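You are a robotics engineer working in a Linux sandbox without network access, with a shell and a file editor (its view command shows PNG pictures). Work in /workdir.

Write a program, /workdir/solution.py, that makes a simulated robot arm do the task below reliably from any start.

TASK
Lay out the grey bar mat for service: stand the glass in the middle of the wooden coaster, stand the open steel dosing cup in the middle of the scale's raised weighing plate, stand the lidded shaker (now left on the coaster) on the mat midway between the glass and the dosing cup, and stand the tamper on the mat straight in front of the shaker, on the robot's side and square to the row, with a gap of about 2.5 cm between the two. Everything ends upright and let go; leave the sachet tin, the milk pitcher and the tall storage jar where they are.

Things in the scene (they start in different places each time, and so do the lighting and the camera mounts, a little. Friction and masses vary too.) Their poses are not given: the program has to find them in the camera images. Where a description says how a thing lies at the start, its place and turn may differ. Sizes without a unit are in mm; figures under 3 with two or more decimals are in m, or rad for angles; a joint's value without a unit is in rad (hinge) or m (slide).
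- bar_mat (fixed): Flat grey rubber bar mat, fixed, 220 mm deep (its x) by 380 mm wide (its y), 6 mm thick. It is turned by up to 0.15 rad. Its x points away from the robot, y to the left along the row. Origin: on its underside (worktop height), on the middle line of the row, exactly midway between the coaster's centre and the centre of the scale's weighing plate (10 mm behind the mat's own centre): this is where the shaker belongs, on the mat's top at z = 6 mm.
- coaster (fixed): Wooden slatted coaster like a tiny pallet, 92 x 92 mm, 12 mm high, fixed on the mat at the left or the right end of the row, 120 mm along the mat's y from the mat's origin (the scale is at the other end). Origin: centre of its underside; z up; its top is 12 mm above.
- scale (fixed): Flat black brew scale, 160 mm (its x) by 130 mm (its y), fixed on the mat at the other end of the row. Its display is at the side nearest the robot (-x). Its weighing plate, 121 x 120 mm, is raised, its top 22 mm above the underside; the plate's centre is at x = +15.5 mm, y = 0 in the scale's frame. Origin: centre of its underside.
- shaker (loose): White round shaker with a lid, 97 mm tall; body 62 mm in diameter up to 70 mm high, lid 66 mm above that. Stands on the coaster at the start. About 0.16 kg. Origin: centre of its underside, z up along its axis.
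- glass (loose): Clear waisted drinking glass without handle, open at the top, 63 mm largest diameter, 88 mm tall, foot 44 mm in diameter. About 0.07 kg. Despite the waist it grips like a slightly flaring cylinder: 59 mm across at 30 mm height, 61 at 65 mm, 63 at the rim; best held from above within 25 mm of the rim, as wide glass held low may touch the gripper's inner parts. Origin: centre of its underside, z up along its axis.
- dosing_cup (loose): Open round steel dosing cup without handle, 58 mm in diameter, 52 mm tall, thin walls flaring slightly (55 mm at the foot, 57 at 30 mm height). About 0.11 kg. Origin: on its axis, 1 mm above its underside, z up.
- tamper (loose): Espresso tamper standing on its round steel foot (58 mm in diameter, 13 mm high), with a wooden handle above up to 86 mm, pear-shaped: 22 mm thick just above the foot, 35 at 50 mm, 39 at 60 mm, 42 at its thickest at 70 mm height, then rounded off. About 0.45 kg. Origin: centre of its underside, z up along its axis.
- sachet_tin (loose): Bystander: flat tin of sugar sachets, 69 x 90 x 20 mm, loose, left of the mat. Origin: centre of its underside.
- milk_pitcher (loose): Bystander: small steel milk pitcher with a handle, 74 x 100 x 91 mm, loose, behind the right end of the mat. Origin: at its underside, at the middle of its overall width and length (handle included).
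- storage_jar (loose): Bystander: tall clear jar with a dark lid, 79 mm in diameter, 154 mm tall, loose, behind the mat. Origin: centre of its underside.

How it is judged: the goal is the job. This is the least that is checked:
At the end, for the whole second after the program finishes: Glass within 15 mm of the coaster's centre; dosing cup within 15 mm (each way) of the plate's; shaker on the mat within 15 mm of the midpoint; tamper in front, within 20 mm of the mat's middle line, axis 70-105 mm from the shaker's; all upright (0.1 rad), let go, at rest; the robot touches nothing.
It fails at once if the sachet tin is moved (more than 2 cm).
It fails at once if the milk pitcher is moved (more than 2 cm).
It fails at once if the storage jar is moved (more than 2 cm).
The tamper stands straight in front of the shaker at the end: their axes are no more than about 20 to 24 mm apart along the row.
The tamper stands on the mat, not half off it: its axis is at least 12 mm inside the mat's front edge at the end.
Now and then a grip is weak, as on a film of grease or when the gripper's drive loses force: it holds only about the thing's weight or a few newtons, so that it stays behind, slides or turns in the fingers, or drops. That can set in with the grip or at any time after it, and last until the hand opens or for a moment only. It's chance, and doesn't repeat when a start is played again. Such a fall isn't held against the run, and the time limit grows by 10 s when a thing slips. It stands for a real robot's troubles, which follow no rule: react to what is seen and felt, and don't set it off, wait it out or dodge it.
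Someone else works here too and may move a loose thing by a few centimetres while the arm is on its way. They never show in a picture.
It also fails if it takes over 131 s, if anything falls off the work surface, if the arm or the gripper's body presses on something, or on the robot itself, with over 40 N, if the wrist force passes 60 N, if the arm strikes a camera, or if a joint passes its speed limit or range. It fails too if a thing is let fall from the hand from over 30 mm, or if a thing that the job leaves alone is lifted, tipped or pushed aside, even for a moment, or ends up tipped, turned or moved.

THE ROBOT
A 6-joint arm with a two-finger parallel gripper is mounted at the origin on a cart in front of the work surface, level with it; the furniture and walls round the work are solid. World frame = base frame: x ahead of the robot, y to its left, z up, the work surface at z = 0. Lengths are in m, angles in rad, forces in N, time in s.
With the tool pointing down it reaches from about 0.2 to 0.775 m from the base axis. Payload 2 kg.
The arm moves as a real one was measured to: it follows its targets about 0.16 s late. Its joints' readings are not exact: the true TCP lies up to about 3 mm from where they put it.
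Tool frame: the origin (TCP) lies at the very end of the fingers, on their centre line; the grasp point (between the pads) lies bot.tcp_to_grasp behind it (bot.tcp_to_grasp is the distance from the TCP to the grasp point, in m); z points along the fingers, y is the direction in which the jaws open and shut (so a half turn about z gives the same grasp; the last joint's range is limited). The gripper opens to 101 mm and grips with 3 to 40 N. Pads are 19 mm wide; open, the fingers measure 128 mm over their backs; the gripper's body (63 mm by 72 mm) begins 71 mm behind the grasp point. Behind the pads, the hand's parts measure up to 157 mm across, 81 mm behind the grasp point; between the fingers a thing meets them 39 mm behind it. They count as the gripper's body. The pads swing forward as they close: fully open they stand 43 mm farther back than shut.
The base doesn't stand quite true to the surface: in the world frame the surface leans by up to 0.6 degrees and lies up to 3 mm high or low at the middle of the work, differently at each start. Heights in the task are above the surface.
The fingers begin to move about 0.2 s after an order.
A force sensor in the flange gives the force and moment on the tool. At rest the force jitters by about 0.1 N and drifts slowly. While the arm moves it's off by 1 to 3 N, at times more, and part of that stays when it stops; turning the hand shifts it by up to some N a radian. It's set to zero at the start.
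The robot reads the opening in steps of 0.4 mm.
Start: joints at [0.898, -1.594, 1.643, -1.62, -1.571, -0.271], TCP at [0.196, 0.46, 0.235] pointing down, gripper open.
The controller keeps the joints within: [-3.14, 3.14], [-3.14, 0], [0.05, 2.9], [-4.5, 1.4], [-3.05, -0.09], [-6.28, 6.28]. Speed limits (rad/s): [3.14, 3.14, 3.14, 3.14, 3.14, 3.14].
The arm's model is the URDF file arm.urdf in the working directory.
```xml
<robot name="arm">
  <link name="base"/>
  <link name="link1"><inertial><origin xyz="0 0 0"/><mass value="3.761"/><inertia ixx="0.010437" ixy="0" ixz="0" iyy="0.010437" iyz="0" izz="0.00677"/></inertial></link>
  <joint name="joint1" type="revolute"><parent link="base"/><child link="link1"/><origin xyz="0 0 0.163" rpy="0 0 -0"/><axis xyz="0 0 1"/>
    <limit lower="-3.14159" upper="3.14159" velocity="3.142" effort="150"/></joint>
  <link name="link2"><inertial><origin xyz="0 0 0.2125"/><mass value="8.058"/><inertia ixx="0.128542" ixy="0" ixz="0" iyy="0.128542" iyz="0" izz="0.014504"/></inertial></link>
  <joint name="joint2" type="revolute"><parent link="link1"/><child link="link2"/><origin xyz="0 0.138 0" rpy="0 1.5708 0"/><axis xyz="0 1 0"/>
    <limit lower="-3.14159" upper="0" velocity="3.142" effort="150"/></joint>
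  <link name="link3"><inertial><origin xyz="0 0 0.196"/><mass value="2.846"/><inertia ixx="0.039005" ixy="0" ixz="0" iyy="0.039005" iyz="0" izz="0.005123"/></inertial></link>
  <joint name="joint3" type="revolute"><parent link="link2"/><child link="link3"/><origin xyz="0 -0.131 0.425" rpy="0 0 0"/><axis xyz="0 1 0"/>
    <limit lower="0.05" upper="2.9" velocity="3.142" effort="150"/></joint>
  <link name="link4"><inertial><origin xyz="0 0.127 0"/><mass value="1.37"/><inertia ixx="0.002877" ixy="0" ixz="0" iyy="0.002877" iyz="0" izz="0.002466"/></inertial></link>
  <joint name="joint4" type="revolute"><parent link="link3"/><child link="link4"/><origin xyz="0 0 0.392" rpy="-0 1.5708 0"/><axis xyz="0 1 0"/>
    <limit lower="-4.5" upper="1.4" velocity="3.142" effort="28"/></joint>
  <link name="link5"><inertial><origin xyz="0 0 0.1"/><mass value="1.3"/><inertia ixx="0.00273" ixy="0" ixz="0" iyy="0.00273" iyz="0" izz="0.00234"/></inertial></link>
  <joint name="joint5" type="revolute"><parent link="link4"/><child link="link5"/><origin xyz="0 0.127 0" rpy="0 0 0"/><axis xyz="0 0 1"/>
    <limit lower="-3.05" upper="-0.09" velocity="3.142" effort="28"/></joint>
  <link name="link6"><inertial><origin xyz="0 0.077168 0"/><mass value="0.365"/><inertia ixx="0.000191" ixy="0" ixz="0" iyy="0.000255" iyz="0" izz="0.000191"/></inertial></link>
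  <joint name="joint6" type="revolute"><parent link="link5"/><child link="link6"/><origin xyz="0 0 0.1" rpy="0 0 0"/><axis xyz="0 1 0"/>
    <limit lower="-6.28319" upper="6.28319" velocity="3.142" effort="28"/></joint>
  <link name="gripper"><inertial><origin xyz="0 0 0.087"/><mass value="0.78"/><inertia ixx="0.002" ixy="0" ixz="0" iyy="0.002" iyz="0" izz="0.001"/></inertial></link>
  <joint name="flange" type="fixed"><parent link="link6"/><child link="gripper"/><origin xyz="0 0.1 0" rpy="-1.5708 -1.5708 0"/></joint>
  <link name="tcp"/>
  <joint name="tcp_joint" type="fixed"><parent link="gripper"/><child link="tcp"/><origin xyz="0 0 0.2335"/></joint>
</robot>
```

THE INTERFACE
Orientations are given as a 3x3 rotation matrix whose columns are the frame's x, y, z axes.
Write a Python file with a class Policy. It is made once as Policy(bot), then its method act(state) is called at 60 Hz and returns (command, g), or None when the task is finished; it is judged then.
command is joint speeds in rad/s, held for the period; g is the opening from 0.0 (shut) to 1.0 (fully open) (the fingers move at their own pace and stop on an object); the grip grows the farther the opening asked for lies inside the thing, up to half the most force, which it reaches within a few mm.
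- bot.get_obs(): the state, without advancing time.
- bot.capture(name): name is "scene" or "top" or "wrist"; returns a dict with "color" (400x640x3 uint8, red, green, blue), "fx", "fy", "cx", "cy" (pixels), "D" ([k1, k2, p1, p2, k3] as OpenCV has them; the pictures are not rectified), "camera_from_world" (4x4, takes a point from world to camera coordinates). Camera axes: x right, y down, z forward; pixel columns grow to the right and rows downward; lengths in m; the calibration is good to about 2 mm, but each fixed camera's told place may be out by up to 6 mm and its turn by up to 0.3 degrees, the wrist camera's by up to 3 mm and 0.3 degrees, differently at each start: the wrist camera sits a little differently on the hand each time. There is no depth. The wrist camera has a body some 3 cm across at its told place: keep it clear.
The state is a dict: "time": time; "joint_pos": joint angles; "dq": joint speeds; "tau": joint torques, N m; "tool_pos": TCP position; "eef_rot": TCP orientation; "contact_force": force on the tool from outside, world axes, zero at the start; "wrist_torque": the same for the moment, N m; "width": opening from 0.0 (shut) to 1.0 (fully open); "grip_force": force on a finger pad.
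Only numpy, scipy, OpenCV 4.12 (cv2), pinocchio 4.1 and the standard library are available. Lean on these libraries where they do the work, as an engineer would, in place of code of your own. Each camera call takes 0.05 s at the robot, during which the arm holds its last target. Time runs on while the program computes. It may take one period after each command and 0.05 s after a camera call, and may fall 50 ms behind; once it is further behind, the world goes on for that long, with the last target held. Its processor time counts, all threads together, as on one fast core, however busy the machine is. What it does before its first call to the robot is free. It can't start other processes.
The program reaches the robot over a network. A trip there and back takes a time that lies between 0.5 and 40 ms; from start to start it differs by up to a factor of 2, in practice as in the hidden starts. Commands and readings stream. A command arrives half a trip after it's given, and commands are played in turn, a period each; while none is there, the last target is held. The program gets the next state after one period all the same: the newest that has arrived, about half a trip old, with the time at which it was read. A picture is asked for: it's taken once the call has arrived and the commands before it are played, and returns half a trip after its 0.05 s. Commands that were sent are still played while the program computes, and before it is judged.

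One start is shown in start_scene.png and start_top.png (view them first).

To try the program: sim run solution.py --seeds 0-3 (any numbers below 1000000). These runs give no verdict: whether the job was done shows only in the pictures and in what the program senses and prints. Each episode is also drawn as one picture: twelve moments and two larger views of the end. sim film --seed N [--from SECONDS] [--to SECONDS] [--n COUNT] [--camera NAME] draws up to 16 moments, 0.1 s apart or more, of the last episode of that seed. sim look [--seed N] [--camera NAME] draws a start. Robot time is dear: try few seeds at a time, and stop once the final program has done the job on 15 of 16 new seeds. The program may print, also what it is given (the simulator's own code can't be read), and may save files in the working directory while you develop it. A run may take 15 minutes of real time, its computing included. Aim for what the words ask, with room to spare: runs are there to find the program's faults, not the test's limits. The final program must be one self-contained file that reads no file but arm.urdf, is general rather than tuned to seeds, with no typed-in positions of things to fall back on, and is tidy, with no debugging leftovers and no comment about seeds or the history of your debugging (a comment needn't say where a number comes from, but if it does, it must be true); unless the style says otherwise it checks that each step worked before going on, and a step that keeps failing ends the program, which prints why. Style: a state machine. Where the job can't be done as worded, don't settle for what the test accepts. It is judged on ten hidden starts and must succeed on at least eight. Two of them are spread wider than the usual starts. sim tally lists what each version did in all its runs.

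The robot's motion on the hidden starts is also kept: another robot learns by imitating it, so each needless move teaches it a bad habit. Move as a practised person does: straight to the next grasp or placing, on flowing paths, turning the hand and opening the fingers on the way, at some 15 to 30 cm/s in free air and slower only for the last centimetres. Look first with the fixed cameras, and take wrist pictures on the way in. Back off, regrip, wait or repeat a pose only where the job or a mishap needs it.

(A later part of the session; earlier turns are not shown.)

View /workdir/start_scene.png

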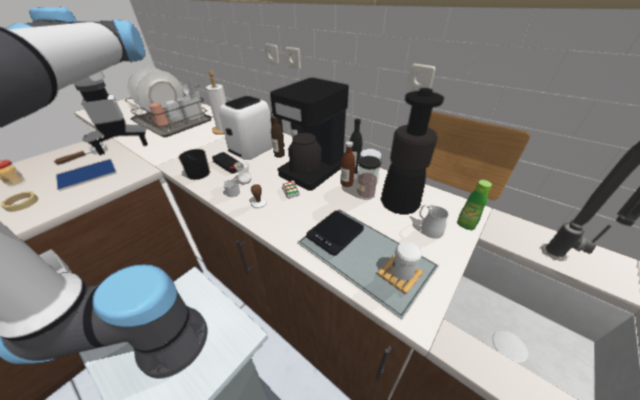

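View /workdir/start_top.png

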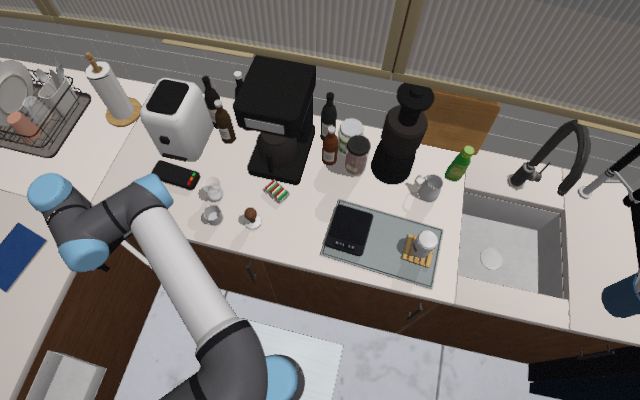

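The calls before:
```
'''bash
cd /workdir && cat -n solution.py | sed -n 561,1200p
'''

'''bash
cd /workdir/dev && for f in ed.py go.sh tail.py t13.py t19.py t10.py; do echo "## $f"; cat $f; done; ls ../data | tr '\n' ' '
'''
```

```text
   561	        return self.recent[-1].copy()
   562	
   563	    @property
   564	    def end(self):
   565	        return self.queue[-1].copy() if len(self.queue) else self.lead
   566	
   567	    @property
   568	    def done(self):
   569	        return not len(self.queue) and np.ptp(self.recent, axis=0).max() < 1e-5
   570	
   571	    def follow(self, path, first_speed, top_speed, last_speed, creep=0.0):
   572	        """Plan to run along a path, easing in and out; its last `creep` goes at `last_speed`."""
   573	        steps = np.diff(path, axis=0)
   574	        effort = np.r_[0, np.cumsum(np.maximum(np.linalg.norm(steps[:, :3], axis=1),
   575	                                               np.abs(steps[:, 3]) * top_speed / TURN_SPEED) + 1e-9)]
   576	        at, stops = 0.0, []
   577	        while at < effort[-1]:
   578	            braking = last_speed ** 2 + 2 * 0.35 * max(effort[-1] - creep - at, 0)
   579	            at += PERIOD * min(top_speed, np.sqrt(first_speed ** 2 + 2 * 0.6 * at), np.sqrt(braking))
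   580	            stops.append(at)
   581	        self.queue = np.column_stack([np.interp(stops, effort, column) for column in path.T])
   582	
   583	    def nudge(self, shift):
   584	        """Ease the rest of the plan over by a small shift."""
   585	        queue = np.vstack([self.queue, np.tile(self.end, (max(6 - len(self.queue), 0), 1))])
   586	        share = np.minimum(np.arange(1, len(queue) + 1) / np.clip(len(queue) // 2, 6, 18), 1)
   587	        self.queue = queue + np.outer(share, np.r_[shift, 0])
   588	
   589	    def step(self):
   590	        self.recent = np.vstack([self.recent[1:], self.queue[0] if len(self.queue) else self.lead])
   591	        self.queue = self.queue[1:]
   592	        self.pose = self.WINDOW @ self.recent
   593	        joints = self.joints.copy()
   594	        for _ in range(2):
   595	            jacobian = pin.computeFrameJacobian(self.model, self.data, joints, self.tcp,
   596	                                                pin.LOCAL_WORLD_ALIGNED)
   597	            now = pin.updateFramePlacement(self.model, self.data, self.tcp)
   598	            error = np.r_[self.pose[:3] - now.translation,
   599	                          pin.log3(hand_rotation(self.pose[3]) @ now.rotation.T)]
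   600	            joints += np.linalg.solve(jacobian, error)
   601	        speeds = (joints - self.joints) / PERIOD
   602	        speeds /= max(1, np.abs(speeds).max() / 2.5)
   603	        self.joints = self.joints + speeds * PERIOD
   604	        return speeds
   605	
   606	    def hulls(self, joints):
   607	        """Convex point sets that cover the arm's links, to mask them in the fixed cameras."""
   608	        pin.framesForwardKinematics(self.model, self.data, np.asarray(joints))
   609	        chain = [frame.translation for frame in list(self.data.oMi)[2:]]
   610	        chain.insert(1, self.data.oMi[2].act(UP * 0.425))
   611	        chain.append(self.data.oMf[self.tcp].translation)
   612	        ball = 0.058 * unit(np.delete(grid(*[[-1, 0, 1]] * 3), 13, axis=0))
   613	        return [np.vstack([a + ball, b + ball]) for a, b in zip(chain, chain[1:])]
   614	
   615	
   616	# ---------------------------------------------------------------- the job
   617	
   618	ORDER = (CUP, SHAKER, GLASS, TAMPER)
   619	JAW_ROOM, SQUEEZE = 0.026, 0.012     # the jaws' opening beyond, and inside, a thing's width
   620	FIRM, WEAK = 12.0, 8.0               # grip forces
   621	TOUCH, KNOCK = 5.0, 9.0              # rises in the upward wrist force
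   622	SEEN, SURE = 0.55, 0.8               # scores in a wrist picture
   623	SEEN_FROM_AFAR = 0.3                 # least score in the fixed cameras
   624	CLOSE_ENOUGH = 0.009
   625	SKIM = 0.017                         # a carried thing's height over what is under it
   626	LOOK_HEIGHT = 0.16
   627	MAX_TRIES = 6
   628	
   629	
   630	class Stuck(Exception):
   631	    """A step keeps failing."""
   632	
   633	
   634	class Policy:
   635	    """A state machine: each state is a generator that yields once a period and returns the next.
   636	
   637	    survey -> approach -> grip -> carry -> release -> approach ... -> withdraw.
   638	    A failing grip leads through set_aside and regrip, a knock or a lost thing through search.
   639	    """
   640	
   641	    def __init__(self, bot):
   642	        self.model = pin.buildModelFromUrdf("arm.urdf")
   643	        self.bot = bot
   644	        self.state = self.arm = self.mat = self.clutter = self.mount = None
   645	        self.opening = FULL_WIDTH
   646	        self.forces = collections.deque([0.0] * 20, maxlen=20)     # the latest upward wrist forces
   647	        self.spots = {}             # where each thing's underside is believed to be
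   648	        self.todo = list(ORDER)
   649	        self.thing = None           # the one being fetched or carried
   650	        self.lean = np.eye(3)       # its rotation, if it has come to rest against an edge
   651	        self.hold = None            # its underside in the tool frame while it is held
   652	        self.held_width = None
   653	        self.just_placed = None
   654	        self.tries = dict.fromkeys(ORDER, 0)
   655	        self.machine = self.run()
   656	
   657	    def act(self, state):
   658	        self.state = state
   659	        self.forces.append(state["contact_force"][2])
   660	        if self.arm is None:
   661	            self.arm = Arm(self.model, state)
   662	        try:
   663	            next(self.machine)
   664	        except StopIteration:
   665	            return None
   666	        return self.arm.step(), min(self.opening / FULL_WIDTH, 1.0)
   667	
   668	    def run(self):
   669	        step = self.survey
   670	        try:
   671	            while step:
   672	                step = yield from step()
   673	        except Stuck as why:
   674	            print(f"Giving up: {why}.")
   675	        else:
   676	            print("The mat is laid out.")
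   677	
   678	    # ------------------------------------------------------------ senses
   679	
   680	    @property
   681	    def tcp(self):
   682	        return self.state["tool_pos"]
   683	
   684	    @property
   685	    def width(self):
   686	        return self.state["width"] * FULL_WIDTH
   687	
   688	    @property
   689	    def held_spot(self):
   690	        return self.tcp + self.state["eef_rot"] @ self.hold
   691	
   692	    @property
   693	    def dropped(self):
   694	        return self.width < self.held_width - 0.006
   695	
   696	    def pushed_up(self, force):
   697	        """Whether something has just begun to push the hand up with this force."""
   698	        return self.forces[-1] - np.median(list(self.forces)[:-3]) > force
   699	
   700	    def fixed_views(self):
   701	        """The fixed cameras' pictures with the arm masked out."""
   702	        views = [View(self.bot.capture(name)) for name in ("top", "scene")]
   703	        for view in views:
   704	            view.hide(pin.SE3.Identity(), self.arm.hulls(self.state["joint_pos"]))
   705	        return views
   706	
   707	    def wrist_view(self):
   708	        """A wrist picture with the hand masked out."""
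   709	        shot = self.bot.capture("wrist")
   710	        view = View(shot)
   711	        view.hide(self.hand_pose(shot), hand_hulls(self.width))
   712	        return view
   713	
   714	    def hand_pose(self, shot):
   715	        """Where the hand was at the moment a wrist picture was taken."""
   716	        return pin.SE3(np.linalg.inv(shot["camera_from_world"])) * self.mount
   717	
   718	    def others(self, shape):
   719	        return [spot for other, spot in self.spots.items() if other is not shape]
   720	
   721	    def sight(self, view, shape, reach=0.06, least=SEEN):
   722	        """Look for a thing round its known place and note where it is; says whether it was seen."""
   723	        guess, rot = self.spots[shape].copy(), self.lean if shape is self.thing else np.eye(3)
   724	        if rot[2, 2] == 1:
   725	            guess[2] = self.mat.support(guess)
   726	        place, score = locate(view, shape, guess, reach, avoid=self.others(shape), rot=rot)
   727	        unmoved = np.linalg.norm((place - guess)[:2]) < 0.004
   728	        seen = score > (least - 0.15 if unmoved else least)
   729	        if seen:
   730	            self.spots[shape] = place
   731	        return seen
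   732	
   733	    def sight_neighbours(self, view):
   734	        """Keep track of the waiting things that the picture shows."""
   735	        for shape in self.todo[1:]:
   736	            top = self.spots[shape] + grid(span(0.03, 0.03), span(0.03, 0.03), [shape.height])
   737	            if view.sample(view.clear, top[None]).mean() > 0.6:
   738	                self.sight(view, shape, least=SEEN + 0.1)
   739	
   740	    def sight_held(self):
   741	        """See how the thing sits in the fingers, and the mat beyond it; gives how far it has slid."""
   742	        shot = self.bot.capture("wrist")
   743	        view, hand = View(shot), self.hand_pose(shot)
   744	        place, score = locate(view, self.thing, hand.act(self.hold), 0.007, np.arange(-0.006, 0.032, 0.003))
   745	        if score > SEEN - 0.07:
   746	            self.hold = hand.actInv(place)
   747	        r, tall = self.thing.radius, self.thing.height
   748	        view.hide(hand, hand_hulls(self.width) + [self.hold + grid([-r, r], [-r, r], [0, -tall])])
   749	        self.mat.refine(view)
   750	        return self.hold[2] - self.grasp_depth
   751	
   752	    def posts(self):
   753	        """All that stands in the way, apart from the thing being handled."""
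   754	        things = [(*spot[:2], shape.radius + 0.002, spot[2] + shape.height)
   755	                  for shape, spot in self.spots.items() if shape is not self.thing]
   756	        return np.vstack([things, self.clutter])
   757	
   758	    def in_place(self, shape):
   759	        return np.linalg.norm((self.spots[shape] - self.mat.goal(shape))[:2]) < CLOSE_ENOUGH
   760	
   761	    def check(self, shapes):
   762	        """Check in a wrist picture that things stand at their goals; those that do not are due again."""
   763	        view = self.wrist_view()
   764	        self.mat.refine(view)
   765	        wrong = [shape for shape in shapes if not (self.sight(view, shape, 0.045) and self.in_place(shape))]
   766	        for shape in wrong:
   767	            print(f"The {shape.name} is not seen standing in its place.")
   768	        self.todo[:0] = wrong
   769	        return not wrong
   770	
   771	    # ------------------------------------------------------------ moves
   772	
   773	    @property
   774	    def grasp_depth(self):
   775	        """The TCP's height above the thing's underside in a good grip."""
   776	        return self.thing.grip_height - fingertip_lag(self.thing.grip_width)
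   777	
   778	    @property
   779	    def open_width(self):
   780	        return self.thing.grip_width + JAW_ROOM + (0.01 if self.lean[2, 2] < 1 else 0.0)
   781	
   782	    def grasp_point(self):
   783	        pads = self.thing.grip_height + 0.015
   784	        return self.spots[self.thing] + self.lean[:, 2] * pads + UP * (self.grasp_depth - pads)
   785	
   786	    def release_point(self, yaw):
   787	        return self.mat.goal(self.thing) - hand_rotation(yaw) @ self.hold
   788	
   789	    def plan_approach(self, liked_yaw, rise, first_speed):
   790	        """From where the hand is, arch over to the thing and down round it."""
   791	        start, tcp, posts = self.arm.lead, self.grasp_point(), self.posts()
   792	        if self.lean[2, 2] < 0.99:  # closing along the lean stands the thing up
   793	            liked_yaw = np.arctan2(self.lean[1, 2], self.lean[0, 2]) % np.pi + np.pi / 2
   794	        end = np.r_[tcp, best_yaw(tcp, self.open_width, posts, liked_yaw)]
   795	        cruise = min(tcp[2] + min(0.045 + 0.4 * np.linalg.norm((end - start)[:2]), 0.11), LOOK_HEIGHT)
   796	        path = plan_path(start, end, hand_discs(self.open_width), posts,
   797	                         lambda poses: np.full(poses.shape[:-1], cruise), [0.0], rise, 0.045, 0.1)
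   798	        self.arm.follow(path, first_speed, FREE_SPEED, 0.06)
   799	
   800	    def plan_carry(self):
   801	        """Carry the thing low, round or over the others, and lower it slowly on to its goal."""
   802	        shape, posts = self.thing, self.posts()
   803	        yaw = best_yaw(self.release_point(FACING), self.open_width, posts, FACING + self.mat.pose[3])
   804	        discs = np.vstack([hand_discs(self.width), (*self.hold[:2], shape.radius, -self.hold[2])])
   805	
   806	        def floor(poses):
   807	            return self.mat.support(poses[..., :3], shape.radius + 0.02) + SKIM + self.hold[2]
   808	
   809	        end = np.r_[self.release_point(yaw), yaw]
   810	        path = plan_path(self.arm.lead, end, discs, posts, floor, span(0.15, 0.025), 0.013, 0.012, 0.03)
   811	        self.arm.follow(np.vstack([path, end - [0, 0, 0.02, 0]]), 0.05, CARRY_SPEED, TOUCH_SPEED, 0.026)
   812	
   813	    def stop_here(self):
   814	        """Stop a descent at the height that the hand has really reached."""
   815	        self.arm.halt(np.r_[self.arm.pose[:2], self.tcp[2], self.arm.pose[3]])
   816	
   817	    def wait(self, seconds):
   818	        for _ in range(round(seconds / PERIOD)):
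   819	            yield
   820	
   821	    def move_through(self, *points, speed=FREE_SPEED):
   822	        start = self.arm.lead
   823	        self.arm.follow(np.array([start] + [np.r_[p, start[3]] for p in points]), 0.08, speed, 0.06)
   824	        while not self.arm.done:
   825	            yield
   826	
   827	    def open_fingers(self):
   828	        self.opening = self.open_width
   829	        for _ in range(round(2.0 / PERIOD)):
   830	            yield
   831	            if self.width > self.thing.grip_width + 0.003 and self.state["grip_force"] < 0.5:
   832	                return
   833	        raise Stuck("the fingers do not open")
   834	
   835	    def next_thing(self):
   836	        self.just_placed = self.todo.pop(0)
   837	        return self.approach if self.todo else self.withdraw
   838	
   839	    def count_try(self):
   840	        self.tries[self.thing] += 1
   841	        if self.tries[self.thing] > MAX_TRIES:
   842	            raise Stuck(f"the {self.thing.name} is not in its place after {MAX_TRIES} tries")
   843	
   844	    # ------------------------------------------------------------ states
   845	
   846	    def survey(self):
   847	        """Find the mat, the things and the clutter with the fixed cameras."""
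   848	        camera = pin.SE3(np.array(self.bot.capture("wrist")["camera_from_world"]))
   849	        self.mount = camera * pin.SE3(np.array(self.state["eef_rot"]), np.array(self.tcp))
   850	        for _ in range(MAX_TRIES):
   851	            views = self.fixed_views()
   852	            self.mat = Mat(views)
   853	            found = find_loose(views, self.mat)
   854	            scores = {"mat": self.mat.score} | {shape.name: score for shape, (_, score) in found.items()}
   855	            missing = [name for name, score in scores.items() if score < SEEN_FROM_AFAR]
   856	            if not missing:
   857	                self.spots = {shape: place for shape, (place, _) in found.items()}
   858	                self.clutter = find_clutter(views, self.mat, self.spots.values())
   859	                return self.approach
   860	            yield
   861	        raise Stuck("the fixed cameras do not show the " + " or the ".join(missing))
   862	
   863	    def approach(self):
   864	        """Go to the next thing, looking at it on the way in, until the fingers are round it."""
   865	        shape = self.thing = self.todo[0]
   866	        self.count_try()
   867	        self.plan_approach(0.3 * self.arm.lead[3] + 0.7 * FACING, 0.03 if self.just_placed else 0.0, 0.08)
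   868	        if self.just_placed:
   869	            placed, self.just_placed = self.just_placed, None
   870	            clear = self.tcp[2] + 0.035
   871	            while self.tcp[2] < clear and not self.arm.done:
   872	                yield
   873	            if not self.check([placed]):
   874	                return self.search
   875	        self.opening = self.open_width
   876	
   877	        # Each look is due once the hand is this near the grasp: (sideways, above).
   878	        looks = [(0.11, np.inf), (0.02, 0.075)]
   879	        swerves = 0
   880	        while len(self.arm.queue) or looks:
   881	            yield
   882	            if self.pushed_up(KNOCK):
   883	                return self.back_off
   884	            offset = self.tcp - self.arm.end[:3]
   885	            if not looks or np.hypot(*offset[:2]) > looks[0][0] or offset[2] > looks[0][1]:
   886	                continue
   887	            looks.pop(0)
   888	            view, before = self.wrist_view(), self.posts()
   889	            if not (self.sight(view, shape) or looks) or swerves > 2:
   890	                print(f"The {shape.name} is not under the hand.")
   891	                return self.search
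   892	            self.sight_neighbours(view)
   893	            self.mat.refine(view)
   894	            end, posts = self.arm.end, self.posts()
   895	            shift = self.grasp_point() - end[:3]
   896	            neighbour_moved = np.hypot(*(posts - before)[:, :2].T).max() > 0.012
   897	            crowded = neighbour_moved and finger_room(end[None], self.open_width, posts)[0] < 0.012
   898	            if np.hypot(*shift[:2]) < (0.016 if looks else 0.008) and not crowded:
   899	                self.arm.nudge(shift)
   900	            elif looks:
   901	                self.plan_approach(end[3], 0.0, 0.2)
   902	            else:
   903	                swerves += 1
   904	                self.arm.halt()
   905	                self.plan_approach(end[3], 0.0, 0.1)
   906	                looks = [(0.005, 0.06)]
   907	        return self.grip
   908	
   909	    def grip(self):
   910	        """Close the fingers and check that they hold the thing firmly."""
   911	        shape = self.thing
   912	        for tick in range(round(1.1 / PERIOD)):
   913	            if tick * PERIOD > 0.11:    # timed so that the pads touch just after the hand has arrived
   914	                self.opening = shape.grip_width - SQUEEZE
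   915	            yield
   916	            if self.width > shape.grip_width + 0.015 and self.pushed_up(KNOCK):
   917	                return self.back_off
   918	            if self.state["grip_force"] > FIRM and abs(self.width - shape.grip_width) < 0.006:
   919	                off = self.state["eef_rot"].T @ (self.grasp_point() - self.tcp)
   920	                self.hold = np.array([off[0], 0.0, off[2] + self.grasp_depth])
   921	                self.held_width, self.lean = self.width, np.eye(3)
   922	                return self.carry
   923	        print(f"No firm grip on the {shape.name}.")
   924	        return self.regrip
   925	
   926	    def carry(self):
   927	        """Lift the thing, take it to its goal and lower it until it stands."""
   928	        shape = self.thing
   929	        self.plan_carry()
   930	        # Looks are due at these distances from the goal: after the lift, on the way, before landing.
   931	        way = np.linalg.norm((self.arm.end[:3] - self.tcp)[:2])
   932	        looks = [way] * int(way > 0.2) + [0.17] * int(way > 0.32) + [0.045]
   933	        began, steady_grip = self.state["time"], None
   934	        while not self.arm.done:
   935	            yield
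   936	            yaw, grip = self.arm.end[3], self.state["grip_force"]
   937	            aim = self.release_point(yaw)
   938	            across = np.linalg.norm((self.tcp - aim)[:2])
   939	            lifted = self.state["time"] - began > 0.5
   940	            lowering = lifted and not looks and across < 0.008
   941	            if self.dropped:
   942	                print(f"The {shape.name} slipped from the fingers.")
   943	                self.spots[shape] = self.held_spot
   944	                return self.search
   945	            if lowering and (self.pushed_up(TOUCH) or self.tcp[2] < aim[2] - 0.007):
   946	                break
   947	            if grip < WEAK and not lowering:
   948	                print(f"The grip on the {shape.name} has gone weak.")
   949	                return self.set_aside
   950	            due = lifted and looks and across < looks[0] + 0.01
   951	            grip_changed = steady_grip is not None and abs(grip - steady_grip) > 1.0
   952	            if due or (grip_changed and not lowering):
   953	                looks, steady_grip = looks[1:] if due else looks, grip
   954	                if self.sight_held() > 0.011:
   955	                    print(f"The {shape.name} is sliding in the fingers.")
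   956	                    return self.set_aside
   957	                self.arm.nudge(self.release_point(yaw) - aim)
   958	        self.stop_here()
   959	        return self.release
   960	
   961	    def release(self):
   962	        """Open the fingers round the standing thing."""
   963	        self.spots[self.thing] = self.held_spot
   964	        yield from self.open_fingers()
   965	        return self.next_thing()
   966	
   967	    def withdraw(self):
   968	        """Rise clear to where the whole row shows, and check the layout."""
   969	        start = self.arm.lead[:3]
   970	        above = np.r_[((start + self.mat.goal(SHAKER)) / 2)[:2], LOOK_HEIGHT + 0.01]
   971	        self.just_placed = None
   972	        yield from self.move_through(start + UP * 0.06, above)
   973	        yield from self.wait(0.1)
   974	        return None if self.check(ORDER) else self.search
   975	
   976	    def set_aside(self):
   977	        """The grip is failing: stand the thing on the nearest level, free place."""
   978	        shape = self.thing
   979	        self.arm.halt()
   980	        start = self.arm.lead
   981	        shifts = grid(span(0.1, 0.005), span(0.1, 0.005), [0.0])
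   982	        places = start[:3] + hand_rotation(start[3]) @ self.hold + shifts
   983	        discs = np.vstack([hand_discs(self.open_width)[:4], (0, 0, shape.radius, 0)])
   984	        posts = self.posts()
   985	        posts = posts[np.hypot(*(posts[:, :2] - start[:2]).T) < 0.22]
   986	        room = gaps(np.c_[places, np.full(len(places), start[3])], discs, posts).min(axis=(1, 2), initial=1)
   987	        good = self.mat.level(places, shape.profile[0, 0] + 0.003) & (room > 0.004)
   988	        good &= places[:, 0] > WORK_AREA[0] + shape.radius
   989	        ground = self.mat.support(places)
   990	        climb = np.maximum(ground + 0.012 - places[:, 2], 0) * shifts.any(axis=1)
   991	        best = np.argmin(np.linalg.norm(shifts, axis=1) + 4 * climb + ~good)
   992	        over = start + np.r_[shifts[best] + UP * climb[best], 0]
   993	        down = np.r_[over[:2], ground[best] + self.grasp_depth - 0.003, over[3]]
   994	        self.arm.follow(np.array([start, start + [0, 0, climb[best], 0], over, down]),
   995	                        0.1, CARRY_SPEED, 1.5 * TOUCH_SPEED, np.clip(over[2] - down[2], 0, 0.035))
   996	        while not self.arm.done and not self.dropped:
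   997	            yield
   998	            if self.pushed_up(TOUCH) and np.linalg.norm((self.tcp - down[:3])[:2]) < 0.005:
   999	                self.stop_here()
  1000	        self.spots[shape] = self.held_spot
  1001	        return self.search if self.dropped else self.regrip
  1002	
  1003	    def regrip(self):
  1004	        """Let go of the standing thing and, if it is still between the fingers, take it afresh."""
  1005	        shape = self.thing
  1006	        self.count_try()
  1007	        yield from self.open_fingers()
  1008	        yield from self.wait(0.15)
  1009	        if not self.sight(self.wrist_view(), shape, 0.03):
  1010	            return self.search
  1011	        if np.linalg.norm((self.grasp_point() - self.tcp)[:2]) > 0.012:
  1012	            return self.search
  1013	        if self.in_place(shape):
  1014	            return self.next_thing()
  1015	        yield from self.move_through(self.grasp_point(), speed=0.08)
  1016	        return self.grip
  1017	
  1018	    def back_off(self):
  1019	        """The fingers have come down on something: stop pressing."""
  1020	        print(f"The fingers met something above the {self.thing.name}.")
  1021	        self.stop_here()
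  1022	        yield
  1023	        return self.search
  1024	
  1025	    def search(self):
  1026	        """After a mishap: let go, rise and find the thing again."""
  1027	        shape = self.thing = self.todo[0]
  1028	        self.lean = np.eye(3)
  1029	        self.arm.halt()
  1030	        self.opening = max(self.width, self.open_width)
  1031	        start = self.arm.lead[:3]
  1032	        above = np.r_[self.spots[shape][:2], LOOK_HEIGHT]
  1033	        yield from self.move_through(np.r_[start[:2], max(start[2], LOOK_HEIGHT - 0.03)], above)
  1034	        yield from self.wait(0.15)
  1035	        view = self.wrist_view()
  1036	        if not self.sight(view, shape, 0.08, SURE):
  1037	            others = self.others(shape)
  1038	            place, lean, score = locate_dropped(view, self.mat, shape, self.spots[shape], others)
  1039	            if score < SEEN + 0.1:
  1040	                avoid = [*others, above, *self.clutter[self.clutter[:, 3] > 0.05, :3]]
  1041	                place, score = find_anywhere(self.fixed_views(), self.mat, shape, avoid)
  1042	                if score < SEEN_FROM_AFAR + 0.1:
  1043	                    raise Stuck(f"the {shape.name} is not seen standing anywhere; it may have fallen over")
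  1044	                self.spots[shape] = place
  1045	                return self.approach
  1046	            self.spots[shape], self.lean = place, lean
  1047	        if self.in_place(shape) and self.lean[2, 2] == 1:
  1048	            self.todo.pop(0)
  1049	            return self.approach if self.todo else None
  1050	        return self.approach
```

```text
## ed.py
def edit(*pairs):
    s=open('/workdir/solution.py').read()
    for a,b in zip(pairs[::2],pairs[1::2]):
        assert s.count(a)==1,(s.count(a),a)
        s=s.replace(a,b)
    open('/workdir/solution.py','w').write(s)
def between(a,b,new):
    s=open('/workdir/solution.py').read();i=s.index(a);j=s.index(b,i) if b else len(s)
    open('/workdir/solution.py','w').write(s[:i]+new+s[j:])
## go.sh
cd /workdir; cat solution.py dev/tail.py $2 > dev/dbg.py; sim run dev/dbg.py --seeds $1 > dev/last.txt; cat dev/last.txt
python3 - <<'P'
import re,os
seed=None
for l in open('dev/last.txt'):
    m=re.match(r'seed (\d+):',l)
    if m:seed=m[1]
    m=re.search(r'data/run_\d+.pkl',l)
    if m:os.rename(m[0],f'data/r{seed}.pkl')
P
## tail.py

import pickle, time as _t
np.set_printoptions(precision=4,suppress=True,linewidth=200)
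_P=Policy;_locate=locate;LOG=dict(st=[],shots=[],loc=[],ev=[])
def locate(view,shape,guess,reach,*a,**k):
    p,s=_locate(view,shape,guess,reach,*a,**k)
    if reach>0:LOG['loc'].append((len(LOG['shots'])-1,shape.name,guess.copy(),p.copy(),float(s),reach,k.get("rot",np.eye(3))))
    return p,s
class _Bot:
    def __init__(s,b,p):s.b=b;s.p=p
    def capture(s,n):
        c=s.b.capture(n);LOG['shots'].append(dict(c,name=n,t=s.p.state['time'],width=s.p.width,mat=None if s.p.mat is None else s.p.mat.pose.copy()));return c
class Policy(_P):
    def __init__(s,bot):
        super().__init__(bot);s.bot=_Bot(bot,s)
    def run(s):
        step=s.survey
        try:
            while step:
                LOG['ev'].append((s.state['time'],step.__name__));LOG.setdefault("spots",[]).append({k.name:v.copy() for k,v in s.spots.items()})
                if step.__name__ in("search","stand_up","set_aside","regrip"):print('  t=%.2f'%s.state['time'],step.__name__)
                step=yield from step()
        except Stuck as w: print('STUCK',w)
        else: print('finished')
    def act(s,st):
        try: r=super().act(st)
        except Exception:
            import traceback;traceback.print_exc();print(traceback.format_exc());r=None
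        LOG['st'].append((st,s.arm.pose.copy(),s.opening))
        if r is None:
            print('mat',s.mat.pose,'d',s.mat.pose-s.mat.first)
            print('err mm',{k.name[:3]:((v-s.mat.goal(k))*1000).round(1).tolist() for k,v in s.spots.items()})
            LOG['mount']=s.mount.homogeneous;LOG['mat']=s.mat;LOG['mat']=dict(s.mat.__dict__)
            n='data/run_%d.pkl'%(_t.time_ns()//1000%10**10);pickle.dump(LOG,open(n,'wb'));print(n)
        return r
## t13.py
import sys;sys.path.insert(0,'dev')
from t7 import *
R=pickle.load(open('data/labels.pkl','rb'));R[64][1]['glass']=np.array([.402,.22,0])
def one(s):
    V=load(s);mat=Mat(V);f=find_loose(V,mat);return [np.linalg.norm(f[k][0]-R[s][1][k.name]) for k in ORDER]+[f[k][1] for k in ORDER]
D=np.array(Pool(4).map(one,range(65)));print(D[:,:4].max(0),np.argwhere(D[:,:4]>.015),D[:,4:].min(0))
## t19.py
import sys;sys.path.insert(0,'dev')
from show import *
ims=[]
for s in list(range(200,208))+[2,4,7,12,14,15]:
    L=pickle.load(open(f'data/r{s}.pkl','rb'));fin=L['mat']['pose'];mat=Mat([mk(L,1),mk(L,2)]);rel=[t for t,n in L['ev'] if n=='release'][0]
    ref=Mat([mk(L,1),mk(L,2)]);ref.pose=fin;o=''
    for i,sh in enumerate(L['shots']):
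        if i<3 or sh['t']>rel or sh['name']!='wrist':continue
        v=mk(L,i);l=[l for l in L['loc'] if l[0]==i][0]
        if l[5]<.01:v.hide(pin.SE3.Identity(),[l[3]+grid([-.03,.03],[-.03,.03],[0,.052])])
        n=len(mat.sightings);mat.refine(v);new=mat.sightings[n:]
        o+=' %s%s'%({(int(a),int(b),round(float(c),2)):int(((new[:,4]==a)&(new[:,5]==b)&(new[:,6]==c)).sum()) for a,b,c in new[:,4:7]} or '',((mat.goal(CUP)-ref.goal(CUP))*1000).round(1))
        if s==202 and sh['t']>rel-2.5:
            im=v.color.copy();im[...,2][v.clear<.5]|=96
            for r in new:cv2.circle(im,tuple(v.project(np.r_[r[:2],r[7]+.012]).astype(int)),2,(255,0,0),-1)
            ims.append(im)
    print(s,o)
cv2.imwrite('pics/a.png',np.hstack(ims)[...,::-1])
## t10.py
import sys;sys.path.insert(0,'dev')
from t7 import *
R=pickle.load(open('data/labels.pkl','rb'));R[64][1]['glass']=np.array([.402,.22,0])
def one(s):
    V=load(s);mat,f=R[s];xs,ys=np.arange(.34,.68,.004),np.arange(mat.pose[1],.56,.004);P=grid(xs,ys,[0.])
    free=~mat.covers(MAT_BOX,P,.01);o=[]
    for sh in(TAMPER,CUP,GLASS):
        S=fixed_scores(V,mat,sh,xs,ys,0).ravel()*free;d=np.linalg.norm(P-f[sh.name],axis=1);o+=[S[d<.025].max(),S[d<.025].max()-S[d>.035].max()];free&=d>.055
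    return o
D=np.array(Pool(4).map(one,range(65)))
for c in D.T:print(np.sort(c)[:7],np.argsort(c)[:7],np.median(c))
labels.pkl lying10.pkl lying11.pkl lying8.pkl lying9.pkl r1.pkl r10.pkl r11.pkl r12.pkl r13.pkl r14.pkl r15.pkl r2.pkl r200.pkl r201.pkl r202.pkl r203.pkl r204.pkl r205.pkl r206.pkl r207.pkl r3.pkl r301.pkl r4.pkl r5.pkl r6.pkl r7.pkl r8.pkl r9.pkl s0.pkl s1.pkl s10.pkl s11.pkl s12.pkl s13.pkl s14.pkl s15.pkl s16.pkl s17.pkl s18.pkl s19.pkl s2.pkl s20.pkl s21.pkl s22.pkl s23.pkl s24.pkl s25.pkl s26.pkl s27.pkl s28.pkl s29.pkl s3.pkl s30.pkl s31.pkl s32.pkl s33.pkl s34.pkl s35.pkl s36.pkl s37.pkl s38.pkl s39.pkl s4.pkl s40.pkl s41.pkl s42.pkl s43.pkl s44.pkl s45.pkl s46.pkl s47.pkl s48.pkl s49.pkl s5.pkl s50.pkl s51.pkl s52.pkl s53.pkl s54.pkl s55.pkl s56.pkl s57.pkl s58.pkl s59.pkl s6.pkl s60.pkl s61.pkl s62.pkl s63.pkl s64.pkl s65.pkl s7.pkl s8.pkl s9.pkl v22.pkl v3.pkl
```

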